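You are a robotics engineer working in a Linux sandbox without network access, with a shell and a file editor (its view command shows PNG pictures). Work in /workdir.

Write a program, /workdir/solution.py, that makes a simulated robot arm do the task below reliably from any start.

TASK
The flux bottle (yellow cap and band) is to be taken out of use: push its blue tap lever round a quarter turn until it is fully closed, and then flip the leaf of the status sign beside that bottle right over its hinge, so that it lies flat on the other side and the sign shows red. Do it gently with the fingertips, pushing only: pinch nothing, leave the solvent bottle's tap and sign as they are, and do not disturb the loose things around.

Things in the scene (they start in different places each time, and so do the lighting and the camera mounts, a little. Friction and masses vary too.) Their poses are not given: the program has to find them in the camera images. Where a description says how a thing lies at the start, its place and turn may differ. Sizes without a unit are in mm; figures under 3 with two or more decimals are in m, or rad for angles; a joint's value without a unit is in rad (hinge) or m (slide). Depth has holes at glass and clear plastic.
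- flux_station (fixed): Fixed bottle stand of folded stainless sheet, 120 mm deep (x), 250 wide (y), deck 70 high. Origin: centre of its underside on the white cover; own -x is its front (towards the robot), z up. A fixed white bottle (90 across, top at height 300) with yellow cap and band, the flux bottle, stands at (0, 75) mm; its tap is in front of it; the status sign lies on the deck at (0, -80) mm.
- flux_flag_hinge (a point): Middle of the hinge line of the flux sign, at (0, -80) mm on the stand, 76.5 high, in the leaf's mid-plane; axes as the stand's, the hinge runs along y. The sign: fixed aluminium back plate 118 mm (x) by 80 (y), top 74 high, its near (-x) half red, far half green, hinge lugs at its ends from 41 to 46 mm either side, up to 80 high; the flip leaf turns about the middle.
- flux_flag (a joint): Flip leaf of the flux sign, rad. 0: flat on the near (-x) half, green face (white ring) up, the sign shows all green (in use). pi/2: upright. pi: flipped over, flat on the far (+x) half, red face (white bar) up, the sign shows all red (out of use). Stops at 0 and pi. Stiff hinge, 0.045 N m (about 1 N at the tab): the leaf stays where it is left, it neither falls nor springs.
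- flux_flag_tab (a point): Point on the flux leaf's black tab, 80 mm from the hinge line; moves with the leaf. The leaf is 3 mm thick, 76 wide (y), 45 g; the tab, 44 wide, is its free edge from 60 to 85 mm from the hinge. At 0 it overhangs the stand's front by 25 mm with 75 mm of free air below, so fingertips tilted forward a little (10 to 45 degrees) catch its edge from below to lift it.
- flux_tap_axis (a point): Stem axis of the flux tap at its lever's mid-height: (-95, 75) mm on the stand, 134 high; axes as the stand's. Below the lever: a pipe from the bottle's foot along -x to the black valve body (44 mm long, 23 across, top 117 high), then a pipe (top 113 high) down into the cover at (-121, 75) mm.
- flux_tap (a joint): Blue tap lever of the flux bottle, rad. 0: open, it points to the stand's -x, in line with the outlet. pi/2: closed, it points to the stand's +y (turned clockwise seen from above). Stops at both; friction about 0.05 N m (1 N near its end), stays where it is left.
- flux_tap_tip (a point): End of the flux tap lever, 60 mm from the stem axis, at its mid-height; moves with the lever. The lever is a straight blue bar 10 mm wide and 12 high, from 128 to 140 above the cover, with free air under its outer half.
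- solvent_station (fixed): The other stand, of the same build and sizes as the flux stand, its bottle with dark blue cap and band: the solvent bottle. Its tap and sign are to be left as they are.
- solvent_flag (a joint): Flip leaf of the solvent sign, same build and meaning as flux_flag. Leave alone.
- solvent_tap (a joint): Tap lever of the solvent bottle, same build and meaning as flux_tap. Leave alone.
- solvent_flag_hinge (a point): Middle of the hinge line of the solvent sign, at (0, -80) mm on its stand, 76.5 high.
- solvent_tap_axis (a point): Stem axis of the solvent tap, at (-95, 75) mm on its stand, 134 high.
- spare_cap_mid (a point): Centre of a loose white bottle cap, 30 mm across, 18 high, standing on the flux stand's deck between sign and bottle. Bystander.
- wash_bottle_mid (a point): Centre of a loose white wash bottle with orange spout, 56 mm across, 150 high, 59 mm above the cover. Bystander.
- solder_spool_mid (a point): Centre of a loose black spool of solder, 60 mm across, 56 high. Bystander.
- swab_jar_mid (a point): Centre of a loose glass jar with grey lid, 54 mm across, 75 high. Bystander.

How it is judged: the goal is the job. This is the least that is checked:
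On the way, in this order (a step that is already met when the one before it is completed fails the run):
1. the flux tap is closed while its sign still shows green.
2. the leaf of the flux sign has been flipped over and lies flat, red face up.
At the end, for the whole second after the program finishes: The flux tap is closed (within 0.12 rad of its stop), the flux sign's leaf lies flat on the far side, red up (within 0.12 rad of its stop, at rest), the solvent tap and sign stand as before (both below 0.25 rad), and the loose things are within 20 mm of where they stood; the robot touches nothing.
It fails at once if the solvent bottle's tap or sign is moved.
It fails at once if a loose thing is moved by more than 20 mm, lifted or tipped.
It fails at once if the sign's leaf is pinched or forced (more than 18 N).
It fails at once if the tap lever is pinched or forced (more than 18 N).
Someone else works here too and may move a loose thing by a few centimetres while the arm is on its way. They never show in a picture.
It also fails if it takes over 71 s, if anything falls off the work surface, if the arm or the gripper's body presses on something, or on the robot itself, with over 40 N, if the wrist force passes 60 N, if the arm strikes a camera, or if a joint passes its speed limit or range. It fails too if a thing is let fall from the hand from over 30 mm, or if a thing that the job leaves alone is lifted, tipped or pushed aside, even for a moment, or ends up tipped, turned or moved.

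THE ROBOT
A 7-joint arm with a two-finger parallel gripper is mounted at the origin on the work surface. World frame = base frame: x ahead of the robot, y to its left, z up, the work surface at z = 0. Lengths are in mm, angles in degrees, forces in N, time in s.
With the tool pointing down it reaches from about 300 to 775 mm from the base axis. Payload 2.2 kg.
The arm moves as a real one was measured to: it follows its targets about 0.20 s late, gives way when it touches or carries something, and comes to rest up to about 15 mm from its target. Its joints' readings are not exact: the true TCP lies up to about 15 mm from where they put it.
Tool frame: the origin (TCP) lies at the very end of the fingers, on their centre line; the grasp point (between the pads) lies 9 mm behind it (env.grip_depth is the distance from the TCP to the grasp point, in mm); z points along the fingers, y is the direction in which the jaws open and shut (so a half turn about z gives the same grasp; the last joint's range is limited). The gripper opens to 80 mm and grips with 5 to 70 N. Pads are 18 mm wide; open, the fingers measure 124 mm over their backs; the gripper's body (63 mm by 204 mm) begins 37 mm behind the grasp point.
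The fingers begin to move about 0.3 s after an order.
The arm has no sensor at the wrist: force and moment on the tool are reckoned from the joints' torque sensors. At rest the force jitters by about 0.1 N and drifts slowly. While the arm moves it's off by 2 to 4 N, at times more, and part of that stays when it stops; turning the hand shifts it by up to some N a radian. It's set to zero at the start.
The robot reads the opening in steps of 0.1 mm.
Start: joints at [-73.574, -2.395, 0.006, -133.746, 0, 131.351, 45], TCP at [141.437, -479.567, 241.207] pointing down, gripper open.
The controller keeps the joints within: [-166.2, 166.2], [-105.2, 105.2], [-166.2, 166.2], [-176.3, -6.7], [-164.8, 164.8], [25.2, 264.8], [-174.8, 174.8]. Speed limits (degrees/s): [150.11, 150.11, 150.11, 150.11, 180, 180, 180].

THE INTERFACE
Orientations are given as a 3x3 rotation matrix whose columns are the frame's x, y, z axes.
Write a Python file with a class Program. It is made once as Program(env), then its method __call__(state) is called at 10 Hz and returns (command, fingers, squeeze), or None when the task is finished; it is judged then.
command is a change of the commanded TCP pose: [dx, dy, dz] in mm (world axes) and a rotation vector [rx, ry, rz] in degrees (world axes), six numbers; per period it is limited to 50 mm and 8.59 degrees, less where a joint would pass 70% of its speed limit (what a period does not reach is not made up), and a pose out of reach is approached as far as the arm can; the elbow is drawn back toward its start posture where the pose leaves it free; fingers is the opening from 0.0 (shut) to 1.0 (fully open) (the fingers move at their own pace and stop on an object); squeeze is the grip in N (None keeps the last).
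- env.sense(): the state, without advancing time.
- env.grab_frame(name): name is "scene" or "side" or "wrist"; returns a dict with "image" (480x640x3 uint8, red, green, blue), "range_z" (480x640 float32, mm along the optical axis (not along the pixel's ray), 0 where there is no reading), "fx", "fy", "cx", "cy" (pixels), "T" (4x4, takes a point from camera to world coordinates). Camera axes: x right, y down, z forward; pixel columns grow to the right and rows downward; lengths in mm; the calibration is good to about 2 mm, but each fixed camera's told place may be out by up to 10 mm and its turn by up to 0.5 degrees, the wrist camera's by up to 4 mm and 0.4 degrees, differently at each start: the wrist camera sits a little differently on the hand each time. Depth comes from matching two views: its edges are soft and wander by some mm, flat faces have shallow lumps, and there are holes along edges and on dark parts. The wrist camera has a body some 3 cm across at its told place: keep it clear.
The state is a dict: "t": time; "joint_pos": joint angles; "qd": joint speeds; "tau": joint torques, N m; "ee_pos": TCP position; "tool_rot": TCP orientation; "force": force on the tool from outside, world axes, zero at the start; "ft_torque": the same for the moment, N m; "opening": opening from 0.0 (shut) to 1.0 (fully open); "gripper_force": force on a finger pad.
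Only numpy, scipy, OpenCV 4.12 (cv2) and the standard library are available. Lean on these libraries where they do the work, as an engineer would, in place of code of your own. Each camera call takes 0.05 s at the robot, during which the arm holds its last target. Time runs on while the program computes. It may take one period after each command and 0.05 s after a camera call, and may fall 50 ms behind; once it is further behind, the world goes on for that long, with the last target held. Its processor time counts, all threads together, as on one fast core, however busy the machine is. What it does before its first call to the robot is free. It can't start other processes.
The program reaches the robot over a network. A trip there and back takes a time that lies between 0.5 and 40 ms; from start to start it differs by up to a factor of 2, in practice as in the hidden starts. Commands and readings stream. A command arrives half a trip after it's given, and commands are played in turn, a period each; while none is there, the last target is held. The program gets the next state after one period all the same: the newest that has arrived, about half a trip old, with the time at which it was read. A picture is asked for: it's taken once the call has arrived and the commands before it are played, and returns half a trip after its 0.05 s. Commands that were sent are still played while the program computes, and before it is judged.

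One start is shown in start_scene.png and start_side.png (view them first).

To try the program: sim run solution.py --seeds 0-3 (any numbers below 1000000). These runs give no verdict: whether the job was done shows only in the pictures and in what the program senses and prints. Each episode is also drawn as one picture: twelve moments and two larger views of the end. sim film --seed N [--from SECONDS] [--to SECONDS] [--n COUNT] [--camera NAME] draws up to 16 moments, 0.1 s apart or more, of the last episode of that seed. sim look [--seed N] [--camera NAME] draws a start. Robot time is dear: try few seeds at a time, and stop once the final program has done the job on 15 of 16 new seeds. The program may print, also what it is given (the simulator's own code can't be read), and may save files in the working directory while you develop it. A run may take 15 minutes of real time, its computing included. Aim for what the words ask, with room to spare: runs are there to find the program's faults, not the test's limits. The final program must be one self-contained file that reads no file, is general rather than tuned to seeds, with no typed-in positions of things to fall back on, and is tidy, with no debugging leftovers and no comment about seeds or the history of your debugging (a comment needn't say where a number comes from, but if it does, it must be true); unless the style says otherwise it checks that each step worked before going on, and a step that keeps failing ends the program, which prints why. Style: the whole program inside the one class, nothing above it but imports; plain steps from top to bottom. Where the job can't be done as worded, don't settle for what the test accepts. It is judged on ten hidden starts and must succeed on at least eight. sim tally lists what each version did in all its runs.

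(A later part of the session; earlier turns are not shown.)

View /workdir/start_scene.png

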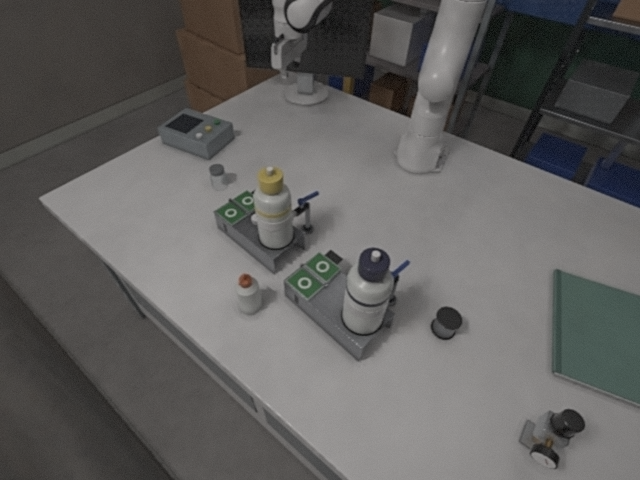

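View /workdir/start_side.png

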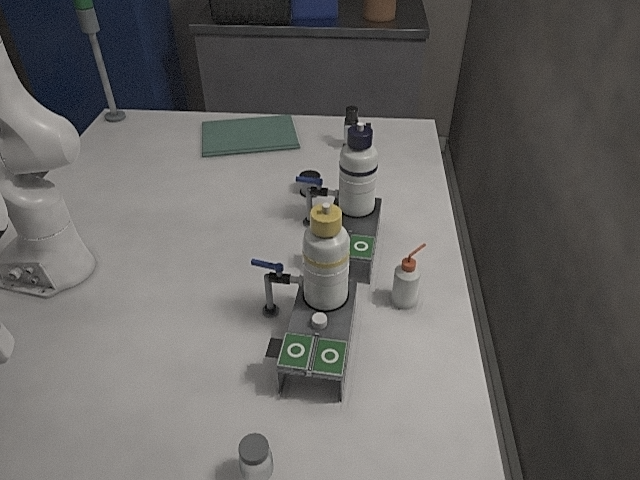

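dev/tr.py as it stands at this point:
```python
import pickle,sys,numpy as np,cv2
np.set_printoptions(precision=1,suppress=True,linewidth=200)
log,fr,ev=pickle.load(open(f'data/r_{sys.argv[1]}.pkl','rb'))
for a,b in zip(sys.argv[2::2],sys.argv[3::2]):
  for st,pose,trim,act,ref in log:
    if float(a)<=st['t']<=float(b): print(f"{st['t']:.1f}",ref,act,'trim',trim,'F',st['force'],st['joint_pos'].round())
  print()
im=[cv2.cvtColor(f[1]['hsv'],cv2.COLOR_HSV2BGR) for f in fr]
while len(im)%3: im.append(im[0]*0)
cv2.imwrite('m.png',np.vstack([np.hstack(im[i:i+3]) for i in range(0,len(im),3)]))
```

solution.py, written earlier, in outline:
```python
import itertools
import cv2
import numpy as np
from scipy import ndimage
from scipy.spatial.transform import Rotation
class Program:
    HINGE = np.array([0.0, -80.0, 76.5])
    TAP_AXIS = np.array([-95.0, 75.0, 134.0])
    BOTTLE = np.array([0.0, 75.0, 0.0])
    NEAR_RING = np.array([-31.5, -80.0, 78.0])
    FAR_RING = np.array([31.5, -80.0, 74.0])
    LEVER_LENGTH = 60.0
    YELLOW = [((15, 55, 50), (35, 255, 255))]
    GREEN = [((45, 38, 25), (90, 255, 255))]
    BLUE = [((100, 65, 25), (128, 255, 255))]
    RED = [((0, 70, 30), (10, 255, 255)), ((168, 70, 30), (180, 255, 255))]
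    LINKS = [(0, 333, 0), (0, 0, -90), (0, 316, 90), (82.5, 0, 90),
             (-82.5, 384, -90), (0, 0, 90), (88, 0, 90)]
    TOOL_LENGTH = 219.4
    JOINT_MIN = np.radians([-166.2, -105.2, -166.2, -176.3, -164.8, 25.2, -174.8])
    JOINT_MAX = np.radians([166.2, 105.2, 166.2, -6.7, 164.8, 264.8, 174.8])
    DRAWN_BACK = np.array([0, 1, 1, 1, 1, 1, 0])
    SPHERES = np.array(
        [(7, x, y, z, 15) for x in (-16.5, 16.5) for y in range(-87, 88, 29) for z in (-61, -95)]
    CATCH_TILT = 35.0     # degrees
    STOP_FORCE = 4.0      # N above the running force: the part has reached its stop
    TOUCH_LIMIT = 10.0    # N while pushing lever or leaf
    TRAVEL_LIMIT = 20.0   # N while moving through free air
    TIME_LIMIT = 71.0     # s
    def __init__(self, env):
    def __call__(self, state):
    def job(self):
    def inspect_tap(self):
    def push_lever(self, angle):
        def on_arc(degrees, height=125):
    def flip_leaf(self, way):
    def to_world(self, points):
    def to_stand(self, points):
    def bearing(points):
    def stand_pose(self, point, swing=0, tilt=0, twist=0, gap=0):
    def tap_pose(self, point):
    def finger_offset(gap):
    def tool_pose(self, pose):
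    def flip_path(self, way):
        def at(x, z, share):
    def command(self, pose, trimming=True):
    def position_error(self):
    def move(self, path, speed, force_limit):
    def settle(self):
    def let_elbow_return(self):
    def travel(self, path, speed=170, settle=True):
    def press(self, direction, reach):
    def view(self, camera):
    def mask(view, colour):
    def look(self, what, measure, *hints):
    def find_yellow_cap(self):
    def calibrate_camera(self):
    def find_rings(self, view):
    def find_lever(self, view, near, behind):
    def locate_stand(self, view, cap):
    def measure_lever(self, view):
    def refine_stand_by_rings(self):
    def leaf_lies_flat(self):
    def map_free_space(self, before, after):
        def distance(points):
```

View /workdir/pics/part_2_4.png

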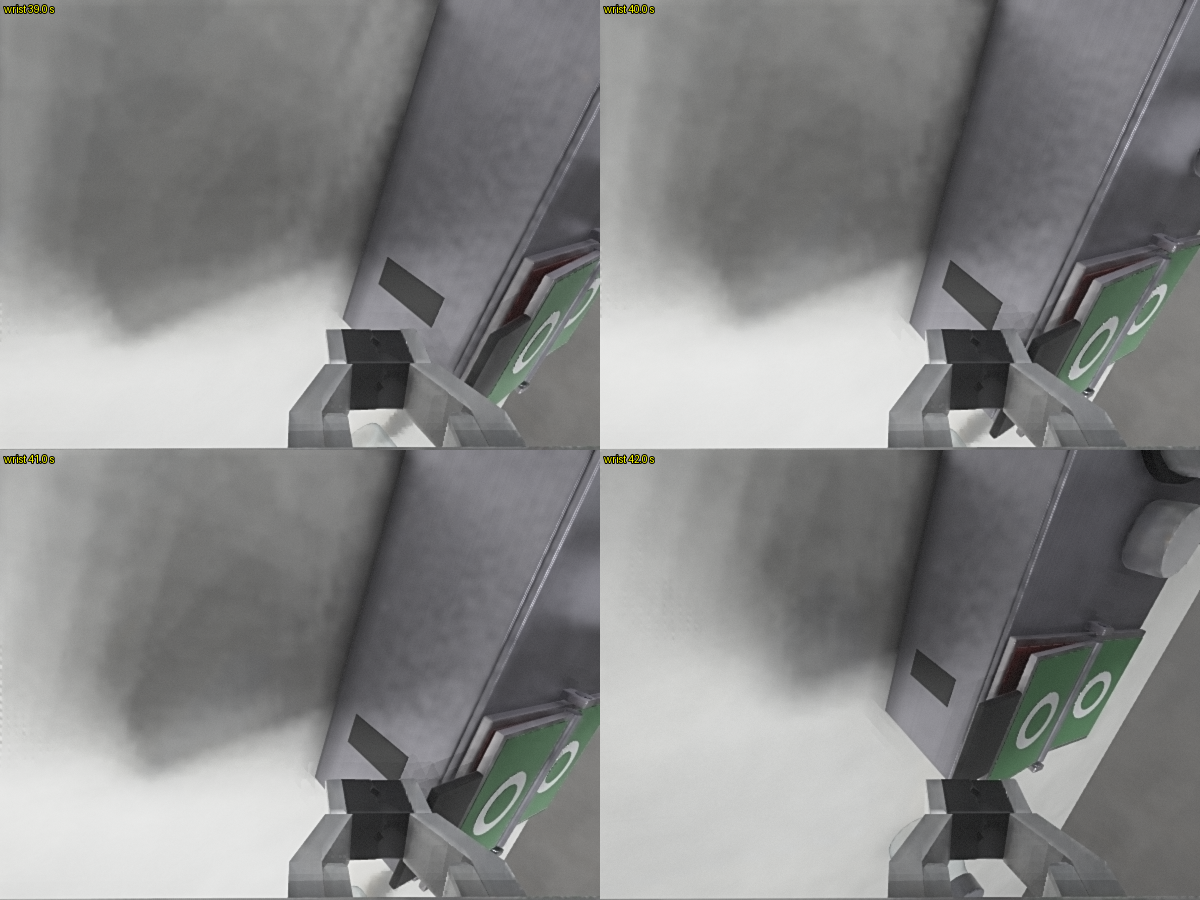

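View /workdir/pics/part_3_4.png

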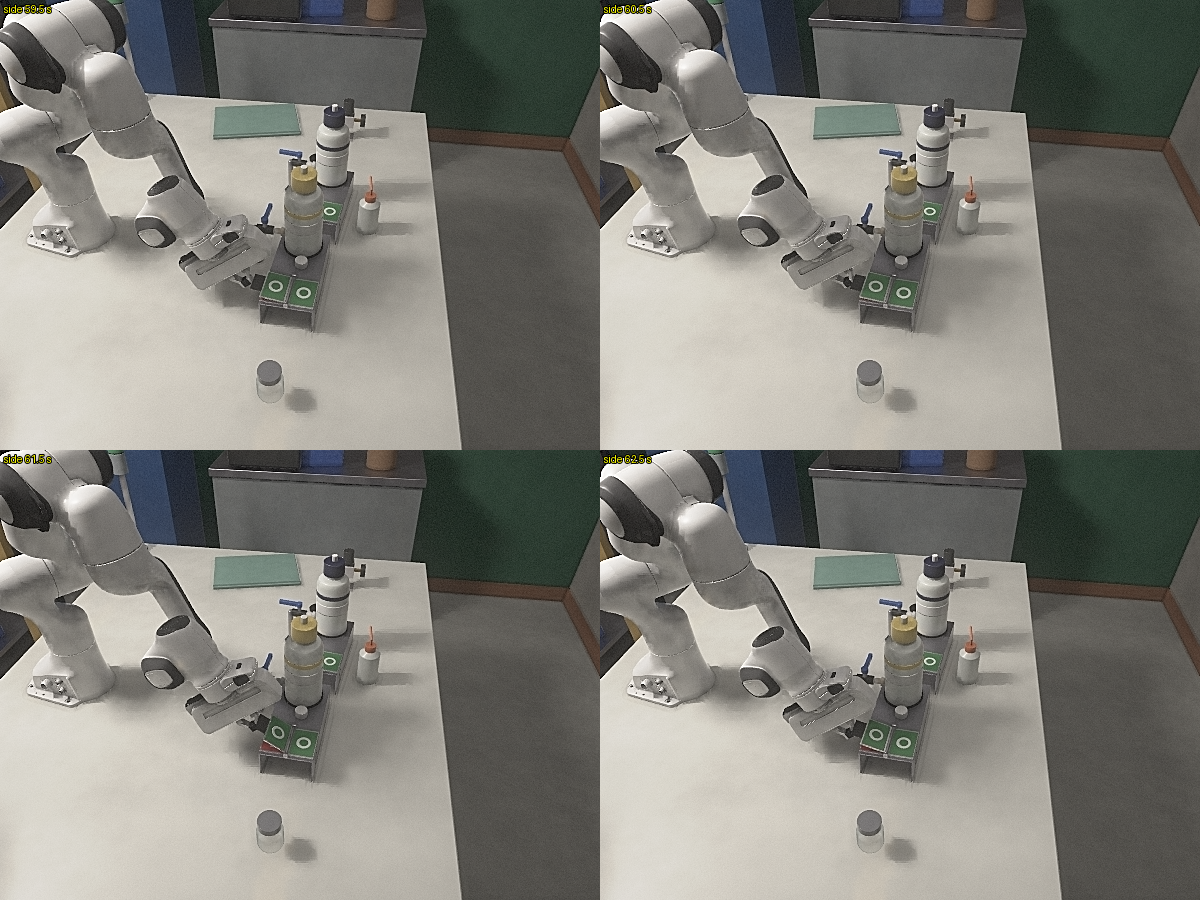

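```bash
cd /workdir; cat > dev/fit.py <<'E'
import sys; sys.path[:0]=['/workdir','/workdir/dev']
import pickle,glob,numpy as np,kin
from solution import Program
from scipy.spatial.transform import Rotation as Rot
np.set_printoptions(precision=2,suppress=True,linewidth=200)
P=Program.__new__(Program)
for f in sorted(glob.glob('data/r_*')+glob.glob('data/p_*')):
    log=pickle.load(open(f,'rb'))[0]
    if 'r_' in f:
        U=np.array([np.r_[l[1][:3]+l[2],l[1][3:]] for l in log]);p,R=P.tool_pose(U)
    else: p=np.array([l[1] for l in log]);R=Rot.from_matrix([l[2] for l in log])
    t=np.array([l[0]['t'] for l in log]);q=np.radians([l[0]['joint_pos'] for l in log]);qd=np.array([l[0]['qd'] for l in log])
    X=np.array([l[0]['ee_pos'] for l in log]);RR=Rot.from_matrix([l[0]['tool_rot'] for l in log])
    e=np.c_[p-X,(R*RR.inv()).as_rotvec()*200]
    v=np.c_[np.gradient(p,axis=0),np.r_[(R[1:]*R[:-1].inv()).as_rotvec()*200,np.zeros((1,3))]]
    J=np.array([kin.fk(x)[1] for x in q])*np.array([1000]*3+[200]*3)[:,None]
    dq=np.degrees(np.gradient(q,axis=0))*10
    s=np.zeros_like(dq)
    for i in range(1,len(s)): s[i]=np.where(abs(dq[i])>.3,np.sign(dq[i]),s[i-1])
    use=[i for i in range(12,len(t)-2) if t[i]<(39 if 'r_' in f else 21) and not 12<t[i]<16 and abs(v[i-6:i+1,:3]).max()<9]
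    A=np.concatenate([np.stack([np.r_[np.diff(np.c_[p][i-k-1:i-k+1],axis=0)[0],v[i-k-1,3:]] for i in use]) [...,None] for k in range(6)]+[J[use]*s[use,None,:]*np.pi/180,J[use]*np.pi/180],2).reshape(-1,20)
    b=e[use].ravel();x=np.linalg.lstsq(A,b,rcond=None)[0];r=(b-A@x).reshape(-1,6)
    print(f,len(use),'lag taps',x[:6],'sum',x[:6].sum().round(2),'\n  fric',x[6:13],'off',x[13:],'res',r.std(0))
    x2=np.linalg.lstsq(A[:,[*range(6),*range(13,20)]],b,rcond=None)[0];print('  without friction',(b-A[:,[*range(6),*range(13,20)]]@x2).reshape(-1,6).std(0))
E
python3 dev/fit.py
```

```text
data/p_556_245.pkl 91 lag taps [ 0.62  1.77  0.22  0.9  -0.46  0.33] sum 3.37 
  fric [0.1  0.15 0.02 0.13 0.55 0.47 0.93] off [-0.4   0.53  0.6   0.89  0.91 -0.24 -0.65] res [1.73 0.89 0.8  1.16 0.84 0.62]
  without friction [2.31 1.   0.91 1.53 1.44 1.03]
data/p_601_-38.pkl 104 lag taps [ 1.45  0.33  1.12  0.59 -0.74  0.7 ] sum 3.45 
  fric [ 0.12  0.07  0.1   0.31 -0.09  0.63  0.26] off [-0.18  0.3   0.26  0.43 -0.11  0.09  0.01] res [1.51 1.07 1.15 1.04 1.35 1.02]
  without friction [2.23 1.26 0.98 0.96 2.29 1.54]
data/r_557_245.pkl 267 lag taps [-0.74  2.38  0.37  1.1   0.07 -0.73] sum 2.45 
  fric [ 0.64  0.35 -0.21  0.24  5.33  0.26  3.46] off [-2.97  0.21  3.43  0.38  3.86  0.28 -7.12] res [ 3.7  10.83  3.58  8.72  4.01 28.75]
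  without friction [ 3.16  4.28  2.6   9.28  1.94 36.72]
data/r_602_-38.pkl 273 lag taps [ 0.04  1.57  0.28  2.19 -2.33  0.69] sum 2.42 
  fric [0.83 0.32 0.2  0.21 4.44 0.3  4.48] off [-4.89 -0.18  5.2   0.03  4.06  0.25 -7.88] res [ 4.14  8.18  3.56  7.5   3.66 26.11]
  without friction [ 3.39  4.52  2.92  8.24  3.58 32.73]
```

```bash
cd /workdir; sed -i 's/abs(v\[i-6:i+1,:3\]).max()<9\]/abs(v[i-7:i+1]).max()<7 and t[i]-t[i-6]<.62]/' dev/fit.py; python3 dev/fit.py;  python3 dev/tr.py 557_245 8.5 11.2 30 37 | cut -c1-130
```

```text
data/p_556_245.pkl 51 lag taps [ 0.94  0.67 -0.78  2.18 -0.    0.01] sum 3.02 
  fric [0.09 0.39 0.03 0.07 0.66 0.39 1.18] off [-0.32  0.39  0.46  1.04  0.44 -0.29 -0.44] res [0.4  0.75 0.65 1.21 0.76 0.37]
  without friction [0.64 0.8  0.68 1.6  1.23 0.88]
data/p_601_-38.pkl 61 lag taps [ 1.05  3.14  0.83 -0.16 -0.75  0.66] sum 4.78 
  fric [ 0.04  0.12 -0.06  0.27 -0.07  0.57  0.31] off [-0.18  0.12  0.37  0.21  0.33  0.39 -0.4 ] res [1.13 0.98 0.96 0.9  1.01 0.67]
  without friction [1.99 1.19 1.04 0.79 1.6  1.5 ]
data/r_557_245.pkl 189 lag taps [-1.2   1.63  1.96  0.02  4.15 -2.82] sum 3.73 
  fric [0.72 0.13 0.04 0.11 5.84 0.27 3.35] off [-4.77  0.41  5.59  0.59  5.01  0.26 -8.11] res [ 2.93 12.43  2.29  8.11  2.31 28.66]
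  without friction [ 2.    4.87  2.35  9.69  2.31 37.41]
data/r_602_-38.pkl 185 lag taps [ 0.36 -0.58  3.16  0.64 -0.9   0.96] sum 3.64 
  fric [0.93 0.09 0.13 0.11 4.86 0.23 4.66] off [-4.93 -0.12  5.46  0.11  4.48  0.19 -8.01] res [ 3.8   9.42  2.34  6.99  2.94 25.68]
  without friction [ 3.    4.89  2.66  9.01  3.48 33.37]
8.5 [-138.    53.7  166.4] [-136.4   55.9  172.4] trim [ 1.1  0.3 -2.3] F [-1.4 -2.6 -4.1] [  24.    0.    4. -141.    0.  141.  -
8.6 [-138.    53.7  162.8] [-137.8   54.3  169.7] trim [ 1.   0.2 -2.6] F [-0.4 -1.4 -4.2] [  24.    0.    4. -142.    0.  141.  -
8.7 [-138.    53.7  158. ] [-138.5   53.7  168.2] trim [ 1.1  0.2 -3. ] F [-1.3 -0.3 -2.9] [  24.    0.    4. -142.    0.  142.  -
8.8 [-138.    53.7  152. ] [-139.    53.5  166.6] trim [ 1.3  0.2 -3.8] F [-0.9 -0.8 -2.8] [  24.    0.    4. -142.    0.  142.  -
8.9 [-138.    53.7  146. ] [-139.3   53.2  163.8] trim [ 1.6  0.3 -5. ] F [-0.6 -0.8 -2.6] [  25.    1.    4. -142.    0.  143.  -
9.0 [-138.    53.7  140. ] [-139.5   53.1  159.4] trim [ 1.9  0.5 -6.2] F [-0.7 -1.5 -2.8] [  25.    1.    4. -143.    0.  143.  -
9.1 [-138.    53.7  134.6] [-139.6   52.9  153.6] trim [ 2.2  0.6 -7.4] F [-1.1 -2.4 -1.3] [  25.    2.    4. -143.    0.  144.  -
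9.2 [-138.    53.7  130.4] [-139.6   52.8  146.6] trim [ 2.5  0.8 -8.6] F [-1.9 -2.7 -0.9] [  25.    3.    4. -143.    0.  146.  -
9.3 [-138.    53.7  127.4] [-139.4   52.8  139.3] trim [ 2.8  1.  -9.5] F [-2.6 -2.2 -2.9] [  25.    4.    3. -143.    0.  147.  -
9.4 [-138.    53.7  125.6] [-139.1   52.8  132.2] trim [ 3.   1.2 -9.8] F [-1.5 -2.1 -2.7] [  25.    5.    3. -143.    0.  148.  -
9.5 [-138.    53.7  125. ] [-138.9   52.9  126. ] trim [ 3.2  1.4 -9.4] F [-0.2 -2.4 -0.6] [  25.    6.    3. -143.    0.  148.  -
9.6 [-138.    53.7  125. ] [-138.9   53.   121.1] trim [ 3.2  1.4 -9.4] F [-0.6 -1.8 -2.6] [  25.    7.    3. -143.   -0.  149.  -
9.7 [-138.    53.7  125. ] [-138.9   53.   117.9] trim [ 3.2  1.4 -9.4] F [-0.5 -3.  -1.4] [  25.    7.    3. -143.   -0.  150.  -
9.8 [-138.    53.7  125. ] [-139.    53.1  116.5] trim [ 3.4  1.5 -8.2] F [-0.6 -2.3 -2. ] [  25.    7.    3. -143.   -0.  150.  -
9.9 [-138.    53.7  125. ] [-138.9   53.1  116.3] trim [ 3.5  1.6 -7. ] F [-0.6 -2.4 -1.2] [  25.    7.    3. -143.   -0.  150.  -
10.0 [-138.    53.7  125. ] [-138.9   53.2  116.3] trim [ 3.7  1.7 -5.8] F [-0.6 -2.2 -1.2] [  26.    7.    3. -143.   -0.  150.  
10.1 [-138.    53.7  125. ] [-138.9   53.2  116.3] trim [ 3.9  1.8 -4.6] F [-0.6 -2.2 -1.2] [  26.    7.    3. -143.   -0.  150.  
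10.2 [-138.    53.7  125. ] [-138.9   53.2  116.3] trim [ 4.1  1.9 -3.4] F [-0.6 -2.4 -1.3] [  26.    7.    3. -143.   -0.  150.  
10.3 [-138.    53.7  125. ] [-138.9   53.2  116.3] trim [ 4.3  2.  -2.2] F [-0.8 -2.5 -1.3] [  26.    7.    3. -143.   -0.  150.  
10.4 [-138.    53.7  125. ] [-138.7   53.4  116.5] trim [ 4.4  2.1 -1. ] F [-1.6 -2.  -1.5] [  26.    7.    3. -143.   -0.  150.  
10.5 [-138.    53.7  125. ] [-138.2   53.6  116.9] trim [4.4 2.1 0.2] F [-1.3 -1.8 -1.2] [  26.    7.    3. -143.   -0.  150.  -87
10.6 [-138.    53.7  125. ] [-137.5   53.9  117.4] trim [4.3 2.1 1.4] F [-1.3 -1.9 -1.8] [  26.    7.    2. -143.   -0.  150.  -87
10.7 [-138.    53.7  125. ] [-136.8   54.2  118. ] trim [4.1 2.  2.6] F [-0.7 -2.5 -2.5] [  26.    7.    2. -143.   -0.  150.  -87
10.8 [-138.    53.7  125. ] [-136.3   54.4  118.8] trim [4.1 2.  2.6] F [-1.3 -2.2 -1.8] [  26.    7.    2. -143.   -0.  150.  -87
10.9 [-138.    53.7  125. ] [-136.    54.6  119.8] trim [4.1 2.  2.6] F [-1.2 -1.8 -1.5] [  26.    7.    2. -143.   -0.  150.  -87
11.0 [-138.    53.7  125. ] [-135.6   54.9  120.9] trim [4.1 2.  2.6] F [-1.  -3.3 -2. ] [  26.    7.    2. -143.   -0.  150.  -89
11.1 [-138.    53.7  125. ] [-135.3   55.   121.6] trim [4.1 2.  2.6] F [-0.2 -2.9 -2.3] [  26.    7.    2. -143.   -0.  150.  -92

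30.1 [-115.  -80.  270.] [-121.3  -79.7  271.7] trim [-1.9  1.1  4.2] F [-1.1 -2.3 -3. ] [  14.  -24.   -2. -157.   -4.  155.  -57
30.2 [-115.  -80.  270.] [-121.3  -79.7  271.7] trim [-1.9  1.1  4.2] F [-1.1 -2.4 -3. ] [  14.  -24.   -2. -157.   -4.  155.  -57
30.3 [-115.  -80.  270.] [-121.3  -79.7  271.7] trim [-1.9  1.1  4.2] F [-1.  -2.4 -3. ] [  14.  -24.   -2. -157.   -4.  155.  -57
30.4 [-115.  -80.  270.] [-121.3  -79.7  271.7] trim [-1.9  1.1  4.2] F [-1.  -2.4 -3.1] [  14.  -24.   -2. -157.   -4.  155.  -57
30.5 [-115.  -80.  270.] [-121.3  -79.7  271.7] trim [-1.9  1.1  4.2] F [-0.9 -2.4 -3.1] [  14.  -24.   -2. -157.   -4.  155.  -57
30.6 [-115.  -80.  270.] [-121.3  -79.7  271.7] trim [-1.9  1.1  4.2] F [-1.  -2.5 -3.1] [  14.  -24.   -2. -157.   -4.  155.  -57
30.7 [-115.  -80.  270.] [-121.3  -79.7  271.7] trim [-1.9  1.1  4.2] F [-1.1 -2.4 -3.1] [  14.  -24.   -2. -157.   -4.  155.  -57
30.8 [-115.  -80.  270.] [-121.3  -79.7  271.7] trim [-1.9  1.1  4.2] F [-1.1 -2.4 -3.1] [  14.  -24.   -2. -157.   -4.  155.  -57
30.9 [-115.  -80.  270.] [-121.3  -79.7  271.7] trim [-1.9  1.1  4.2] F [-1.  -2.4 -3. ] [  14.  -24.   -2. -157.   -4.  155.  -57
31.0 [-115.  -80.  270.] [-121.3  -79.7  271.7] trim [-1.9  1.1  4.2] F [-1.1 -2.3 -2.9] [  14.  -24.   -2. -157.   -4.  155.  -57
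31.1 [-115.  -80.  270.] [-121.3  -79.8  271.7] trim [-1.9  1.1  4.2] F [-1.  -2.3 -3. ] [  13.  -24.   -2. -157.   -4.  155.  -57
31.2 [-115.   -80.   268.9] [-121.3  -79.7  271.7] trim [-0.7  1.1  3.8] F [-1.  -2.4 -3. ] [  13.  -24.   -2. -157.   -4.  155.  
31.3 [-115.   -80.   266.7] [-121.4  -79.7  271.7] trim [0.5 1.2 3.4] F [-1.  -2.3 -3. ] [  13.  -24.   -2. -157.   -4.  155.  -57
31.4 [-115.   -80.   263.4] [-121.3  -79.8  271.6] trim [1.7 1.2 2.8] F [-1.1 -2.4 -3.2] [  13.  -24.   -1. -157.   -4.  155.  -57
31.5 [-115.  -80.  259.] [-121.4  -79.9  270.7] trim [2.9 1.2 1.9] F [-0.9 -2.1 -2.6] [  13.  -24.   -1. -157.   -4.  155.  -57.]
31.6 [-115.   -80.   253.5] [-121.5  -80.2  268.9] trim [4.1 1.4 0.8] F [-1.3 -1.6 -2.7] [  13.  -23.   -1. -157.   -4.  155.  -57
31.7 [-115.  -80.  248.] [-120.2  -80.2  266.8] trim [ 5.1  1.4 -0.4] F [-1.7 -3.2 -2.4] [  13.  -23.   -1. -157.   -4.  156.  -57
31.8 [-115.   -80.   242.5] [-117.7  -79.9  263.7] trim [ 5.7  1.5 -1.6] F [-1.  -3.6 -1. ] [  13.  -22.   -1. -157.   -4.  157.  
31.9 [-115.  -80.  237.] [-115.1  -79.6  258.7] trim [ 5.7  1.4 -2.8] F [-1.3 -3.7 -1.5] [  13.  -21.   -1. -157.   -4.  159.  -57
32.0 [-115.   -80.   231.5] [-113.5  -79.3  251.9] trim [ 5.4  1.2 -4. ] F [ 0.3 -1.8 -4. ] [  13.  -20.   -1. -158.   -4.  161.  
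32.1 [-115.  -80.  226.] [-112.5  -79.3  244.6] trim [ 4.9  1.  -5.2] F [-0.7 -0.4 -3.2] [  13.  -19.   -1. -158.   -4.  163.  -57
32.2 [-115.   -80.   220.5] [-112.   -79.2  237.4] trim [ 4.3  0.9 -6.4] F [-1.  -2.2 -3. ] [  12.  -18.   -1. -159.   -4.  165.  
32.3 [-115.  -80.  215.] [-112.1  -79.3  230.5] trim [ 3.7  0.7 -7.3] F [-1.6 -2.1 -3.7] [  12.  -17.   -1. -160.   -4.  167.  -57
32.4 [-115.   -80.   209.5] [-112.4  -79.4  223.8] trim [ 3.2  0.5 -8. ] F [-3.1 -4.1 -2.3] [  12.  -16.   -0. -160.   -4.  169.  
32.5 [-115.  -80.  204.] [-112.9  -79.5  217.3] trim [ 2.8  0.4 -8.4] F [-2.3 -3.  -2.3] [  12.  -15.   -0. -161.   -4.  172.  -57
32.6 [-115.   -80.   198.5] [-113.5  -79.7  211. ] trim [ 2.5  0.3 -8.7] F [-2.8 -3.1 -2.7] [  11.  -14.    0. -162.   -4.  174.  
32.7 [-115.  -80.  193.] [-114.   -80.   204.8] trim [ 2.3  0.3 -8.9] F [-2.3 -2.9 -1.7] [  11.  -12.    1. -162.   -4.  176.  -57
32.8 [-115.   -80.   187.5] [-114.4  -80.3  199. ] trim [ 2.2  0.4 -9. ] F [-0.9 -2.1 -1.1] [  10.  -11.    1. -163.   -4.  178.  
32.9 [-115.  -80.  182.] [-114.7  -80.7  193.4] trim [ 2.1  0.5 -9.1] F [ 0.2 -3.1 -1.9] [   9.  -10.    2. -163.   -4.  180.  -57
33.0 [-115.   -80.   176.5] [-114.8  -81.2  187.8] trim [ 2.1  0.8 -9.1] F [-0.4 -1.9 -0.5] [   7.   -9.    4. -163.   -5.  182.  
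33.1 [-115.  -80.  171.] [-115.   -81.3  182.3] trim [ 2.1  1.  -9.2] F [ 0.2 -0.6 -1.5] [   4.   -8.    7. -164.   -5.  184.  -57
33.2 [-115.   -80.   165.5] [-115.1  -80.9  176.8] trim [ 2.1  1.2 -9.3] F [-0.9 -1.6 -2. ] [   0.   -7.   11. -164.   -5.  187.  
33.3 [-115.  -80.  160.] [-115.4  -80.   171.1] trim [ 2.2  1.2 -9.3] F [-0.4 -1.6 -2.9] [  -4.   -5.   15. -164.   -4.  189.  -57
33.4 [-115.   -80.   154.5] [-115.5  -79.4  165.7] trim [ 2.3  1.1 -9.3] F [-1.9 -3.2 -2.2] [  -7.   -4.   19. -165.   -1.  191.  
33.5 [-115.   -80.   149.4] [-115.3  -79.2  160.6] trim [ 2.4  0.9 -9.5] F [-1.9 -3.3 -3.1] [  -8.   -3.   21. -165.    2.  193.  
33.6 [-115.   -80.   145.4] [-115.1  -79.1  155.6] trim [ 2.4  0.8 -9.6] F [-1.4 -3.3 -3. ] [  -8.   -1.   22. -165.    5.  195.  
33.7 [-115.   -80.   142.5] [-114.8  -79.9  150.4] trim [ 2.4  0.7 -9.8] F [-2.1 -1.3 -3.2] [  -8.    1.   22. -165.    7.  197.  
33.8 [-115.   -80.   140.7] [-114.7  -81.1  145. ] trim [ 2.3  0.9 -9.6] F [-1.4 -2.4 -3.6] [  -8.    2.   22. -165.    7.  199.  
33.9 [-115.  -80.  140.] [-115.1  -81.1  139.9] trim [ 2.3  1.2 -9. ] F [-1.2 -1.2 -3.5] [  -8.    4.   22. -165.    8.  201.  -67
34.0 [-115.  -80.  140.] [-115.7  -80.3  135.6] trim [ 2.3  1.2 -9. ] F [-0.5 -2.1 -2.6] [  -8.    5.   22. -165.    8.  203.  -67
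34.1 [-115.  -80.  140.] [-116.2  -79.6  132.6] trim [ 2.3  1.2 -9. ] F [-1.1 -2.1 -3.6] [  -8.    6.   22. -165.    8.  203.  -68
34.2 [-115.  -80.  140.] [-116.6  -79.4  131. ] trim [ 2.6  1.1 -7.8] F [-0.6 -1.6 -2.6] [  -7.    6.   21. -165.    8.  204.  -68
34.3 [-115.  -80.  140.] [-116.7  -79.4  130.5] trim [ 3.   0.9 -6.6] F [-0.  -1.4 -2.5] [  -7.    6.   21. -165.    8.  204.  -68
34.4 [-115.  -80.  140.] [-116.6  -79.5  130.5] trim [ 3.3  0.9 -5.4] F [ 0.1 -1.1 -2.3] [  -7.    6.   21. -165.    8.  204.  -68
34.5 [-115.  -80.  140.] [-116.6  -79.7  130.4] trim [ 3.6  0.8 -4.2] F [-0.2 -1.  -2.5] [  -6.    6.   21. -165.    8.  204.  -68
34.6 [-115.  -80.  140.] [-116.6  -79.9  130.3] trim [ 3.9  0.8 -3. ] F [ 0.2 -1.1 -2.7] [  -6.    6.   20. -165.    8.  204.  -68
34.7 [-115.  -80.  140.] [-116.5  -80.2  130.4] trim [ 4.2  0.9 -1.8] F [ 0.2 -1.1 -3.2] [  -6.    6.   20. -165.    8.  204.  -68
34.8 [-115.  -80.  140.] [-116.   -80.4  130.6] trim [ 4.4  1.  -0.6] F [ 0.1 -1.2 -2.9] [  -6.    6.   20. -165.    8.  204.  -68
34.9 [-115.  -80.  140.] [-115.3  -80.6  131.1] trim [4.5 1.1 0.6] F [ 0.3 -1.3 -3.3] [  -5.    6.   19. -165.    8.  204.  -68.]
35.0 [-115.  -80.  140.] [-114.7  -80.7  132. ] trim [4.4 1.2 1.8] F [ 0.1 -2.1 -3.7] [  -5.    6.   19. -165.    8.  204.  -68.]
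35.1 [-115.  -80.  140.] [-114.1  -80.8  133.1] trim [4.2 1.4 3. ] F [-0.9 -1.9 -3.8] [  -5.    6.   19. -165.    8.  204.  -68.]
35.2 [-111.2  -78.6  134.9] [-109.7  -79.5  130.5] trim [3.9 1.5 4.1] F [-1.  -1.9 -3.4] [  -5.    6.   19. -165.    8.  204.  -68
35.4 [-111.3  -78.7  132.7] [-108.5  -79.4  133.2] trim [3.4 1.7 4.6] F [-1.4 -2.5 -2. ] [  -4.    6.   18. -165.    8.  204.  -68
35.5 [-111.5  -78.7  129.4] [-108.2  -79.3  134.1] trim [2.8 1.8 4.7] F [-1.9 -2.6 -1.6] [  -4.    5.   18. -165.    8.  204.  -68
35.5 [-111.8  -78.8  125. ] [-108.1  -79.2  134.2] trim [2.1 1.8 4.3] F [-1.9 -2.6 -1.8] [  -4.    5.   18. -165.    8.  204.  -68
35.6 [-112.2  -78.9  119.5] [-108.1  -79.2  134.2] trim [1.5 1.9 3.3] F [-1.5 -2.9 -1.6] [  -4.    5.   18. -165.    8.  204.  -68
35.8 [-112.6  -79.   114.1] [-108.3  -79.   134. ] trim [0.8 1.9 2.1] F [-0.9 -3.2 -1.2] [  -3.    5.   18. -165.    8.  204.  -68
35.9 [-112.9  -79.1  108.6] [-109.5  -78.7  131.7] trim [0.2 1.8 0.9] F [-0.  -2.  -1.7] [  -3.    6.   17. -165.    8.  204.  -68
36.0 [-113.3  -79.2  103.1] [-111.   -78.4  127.6] trim [-0.1  1.7 -0.3] F [-1.2 -2.2 -1.8] [  -3.    6.   17. -165.    8.  205.  
36.0 [-113.6  -79.3   97.6] [-112.6  -78.2  122.1] trim [-0.1  1.5 -1.5] F [-1.1 -2.6 -3.1] [  -2.    8.   17. -165.    8.  206.  
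36.1 [-114.   -79.4   92.1] [-114.5  -78.1  115.5] trim [ 0.1  1.3 -2.7] F [-3.4 -2.6 -2.9] [  -2.    9.   16. -165.    8.  207.  
36.2 [-114.4  -79.5   86.6] [-116.7  -78.4  108.5] trim [ 0.7  1.1 -3.9] F [-3.2 -1.6 -2.2] [  -1.   11.   16. -165.    8.  208.  
36.4 [-114.7  -79.6   81.1] [-119.   -78.8  101.6] trim [ 1.7  1.1 -5.1] F [-2.6 -1.  -2.1] [  -1.   12.   15. -165.    8.  210.  
36.5 [-115.1  -79.6   75.6] [-120.8  -79.4   94.9] trim [ 2.9  1.2 -6.3] F [-2.3 -0.9 -1.6] [  -1.   14.   15. -165.    8.  211.  
36.5 [-115.4  -79.7   70.2] [-121.3  -79.8   88.6] trim [ 4.1  1.3 -7.5] F [-0.1 -2.6 -3.4] [  -0.   15.   14. -164.    8.  213.  
36.6 [-115.8  -79.8   64.9] [-120.9  -80.1   82.4] trim [ 5.3  1.4 -8.7] F [-1.9 -2.7 -1.2] [   0.   17.   14. -164.    8.  214.  
36.8 [-116.1  -79.9   60.8] [-120.1  -80.4   76. ] trim [ 6.2  1.6 -9.9] F [-0.9 -3.4 -2.7] [   1.   18.   13. -163.    8.  215.  
36.9 [-116.3  -80.    57.8] [-119.1  -80.6   69.6] trim [  6.9   1.8 -10.7] F [-1.9 -3.4 -3.3] [   1.   20.   13. -163.    8.  216
37.0 [-116.4  -80.    55.8] [-118.1  -80.8   63.1] trim [  7.3   2.  -11.1] F [-1.1 -2.7 -2.1] [   2.   22.   12. -162.    8.  217
```

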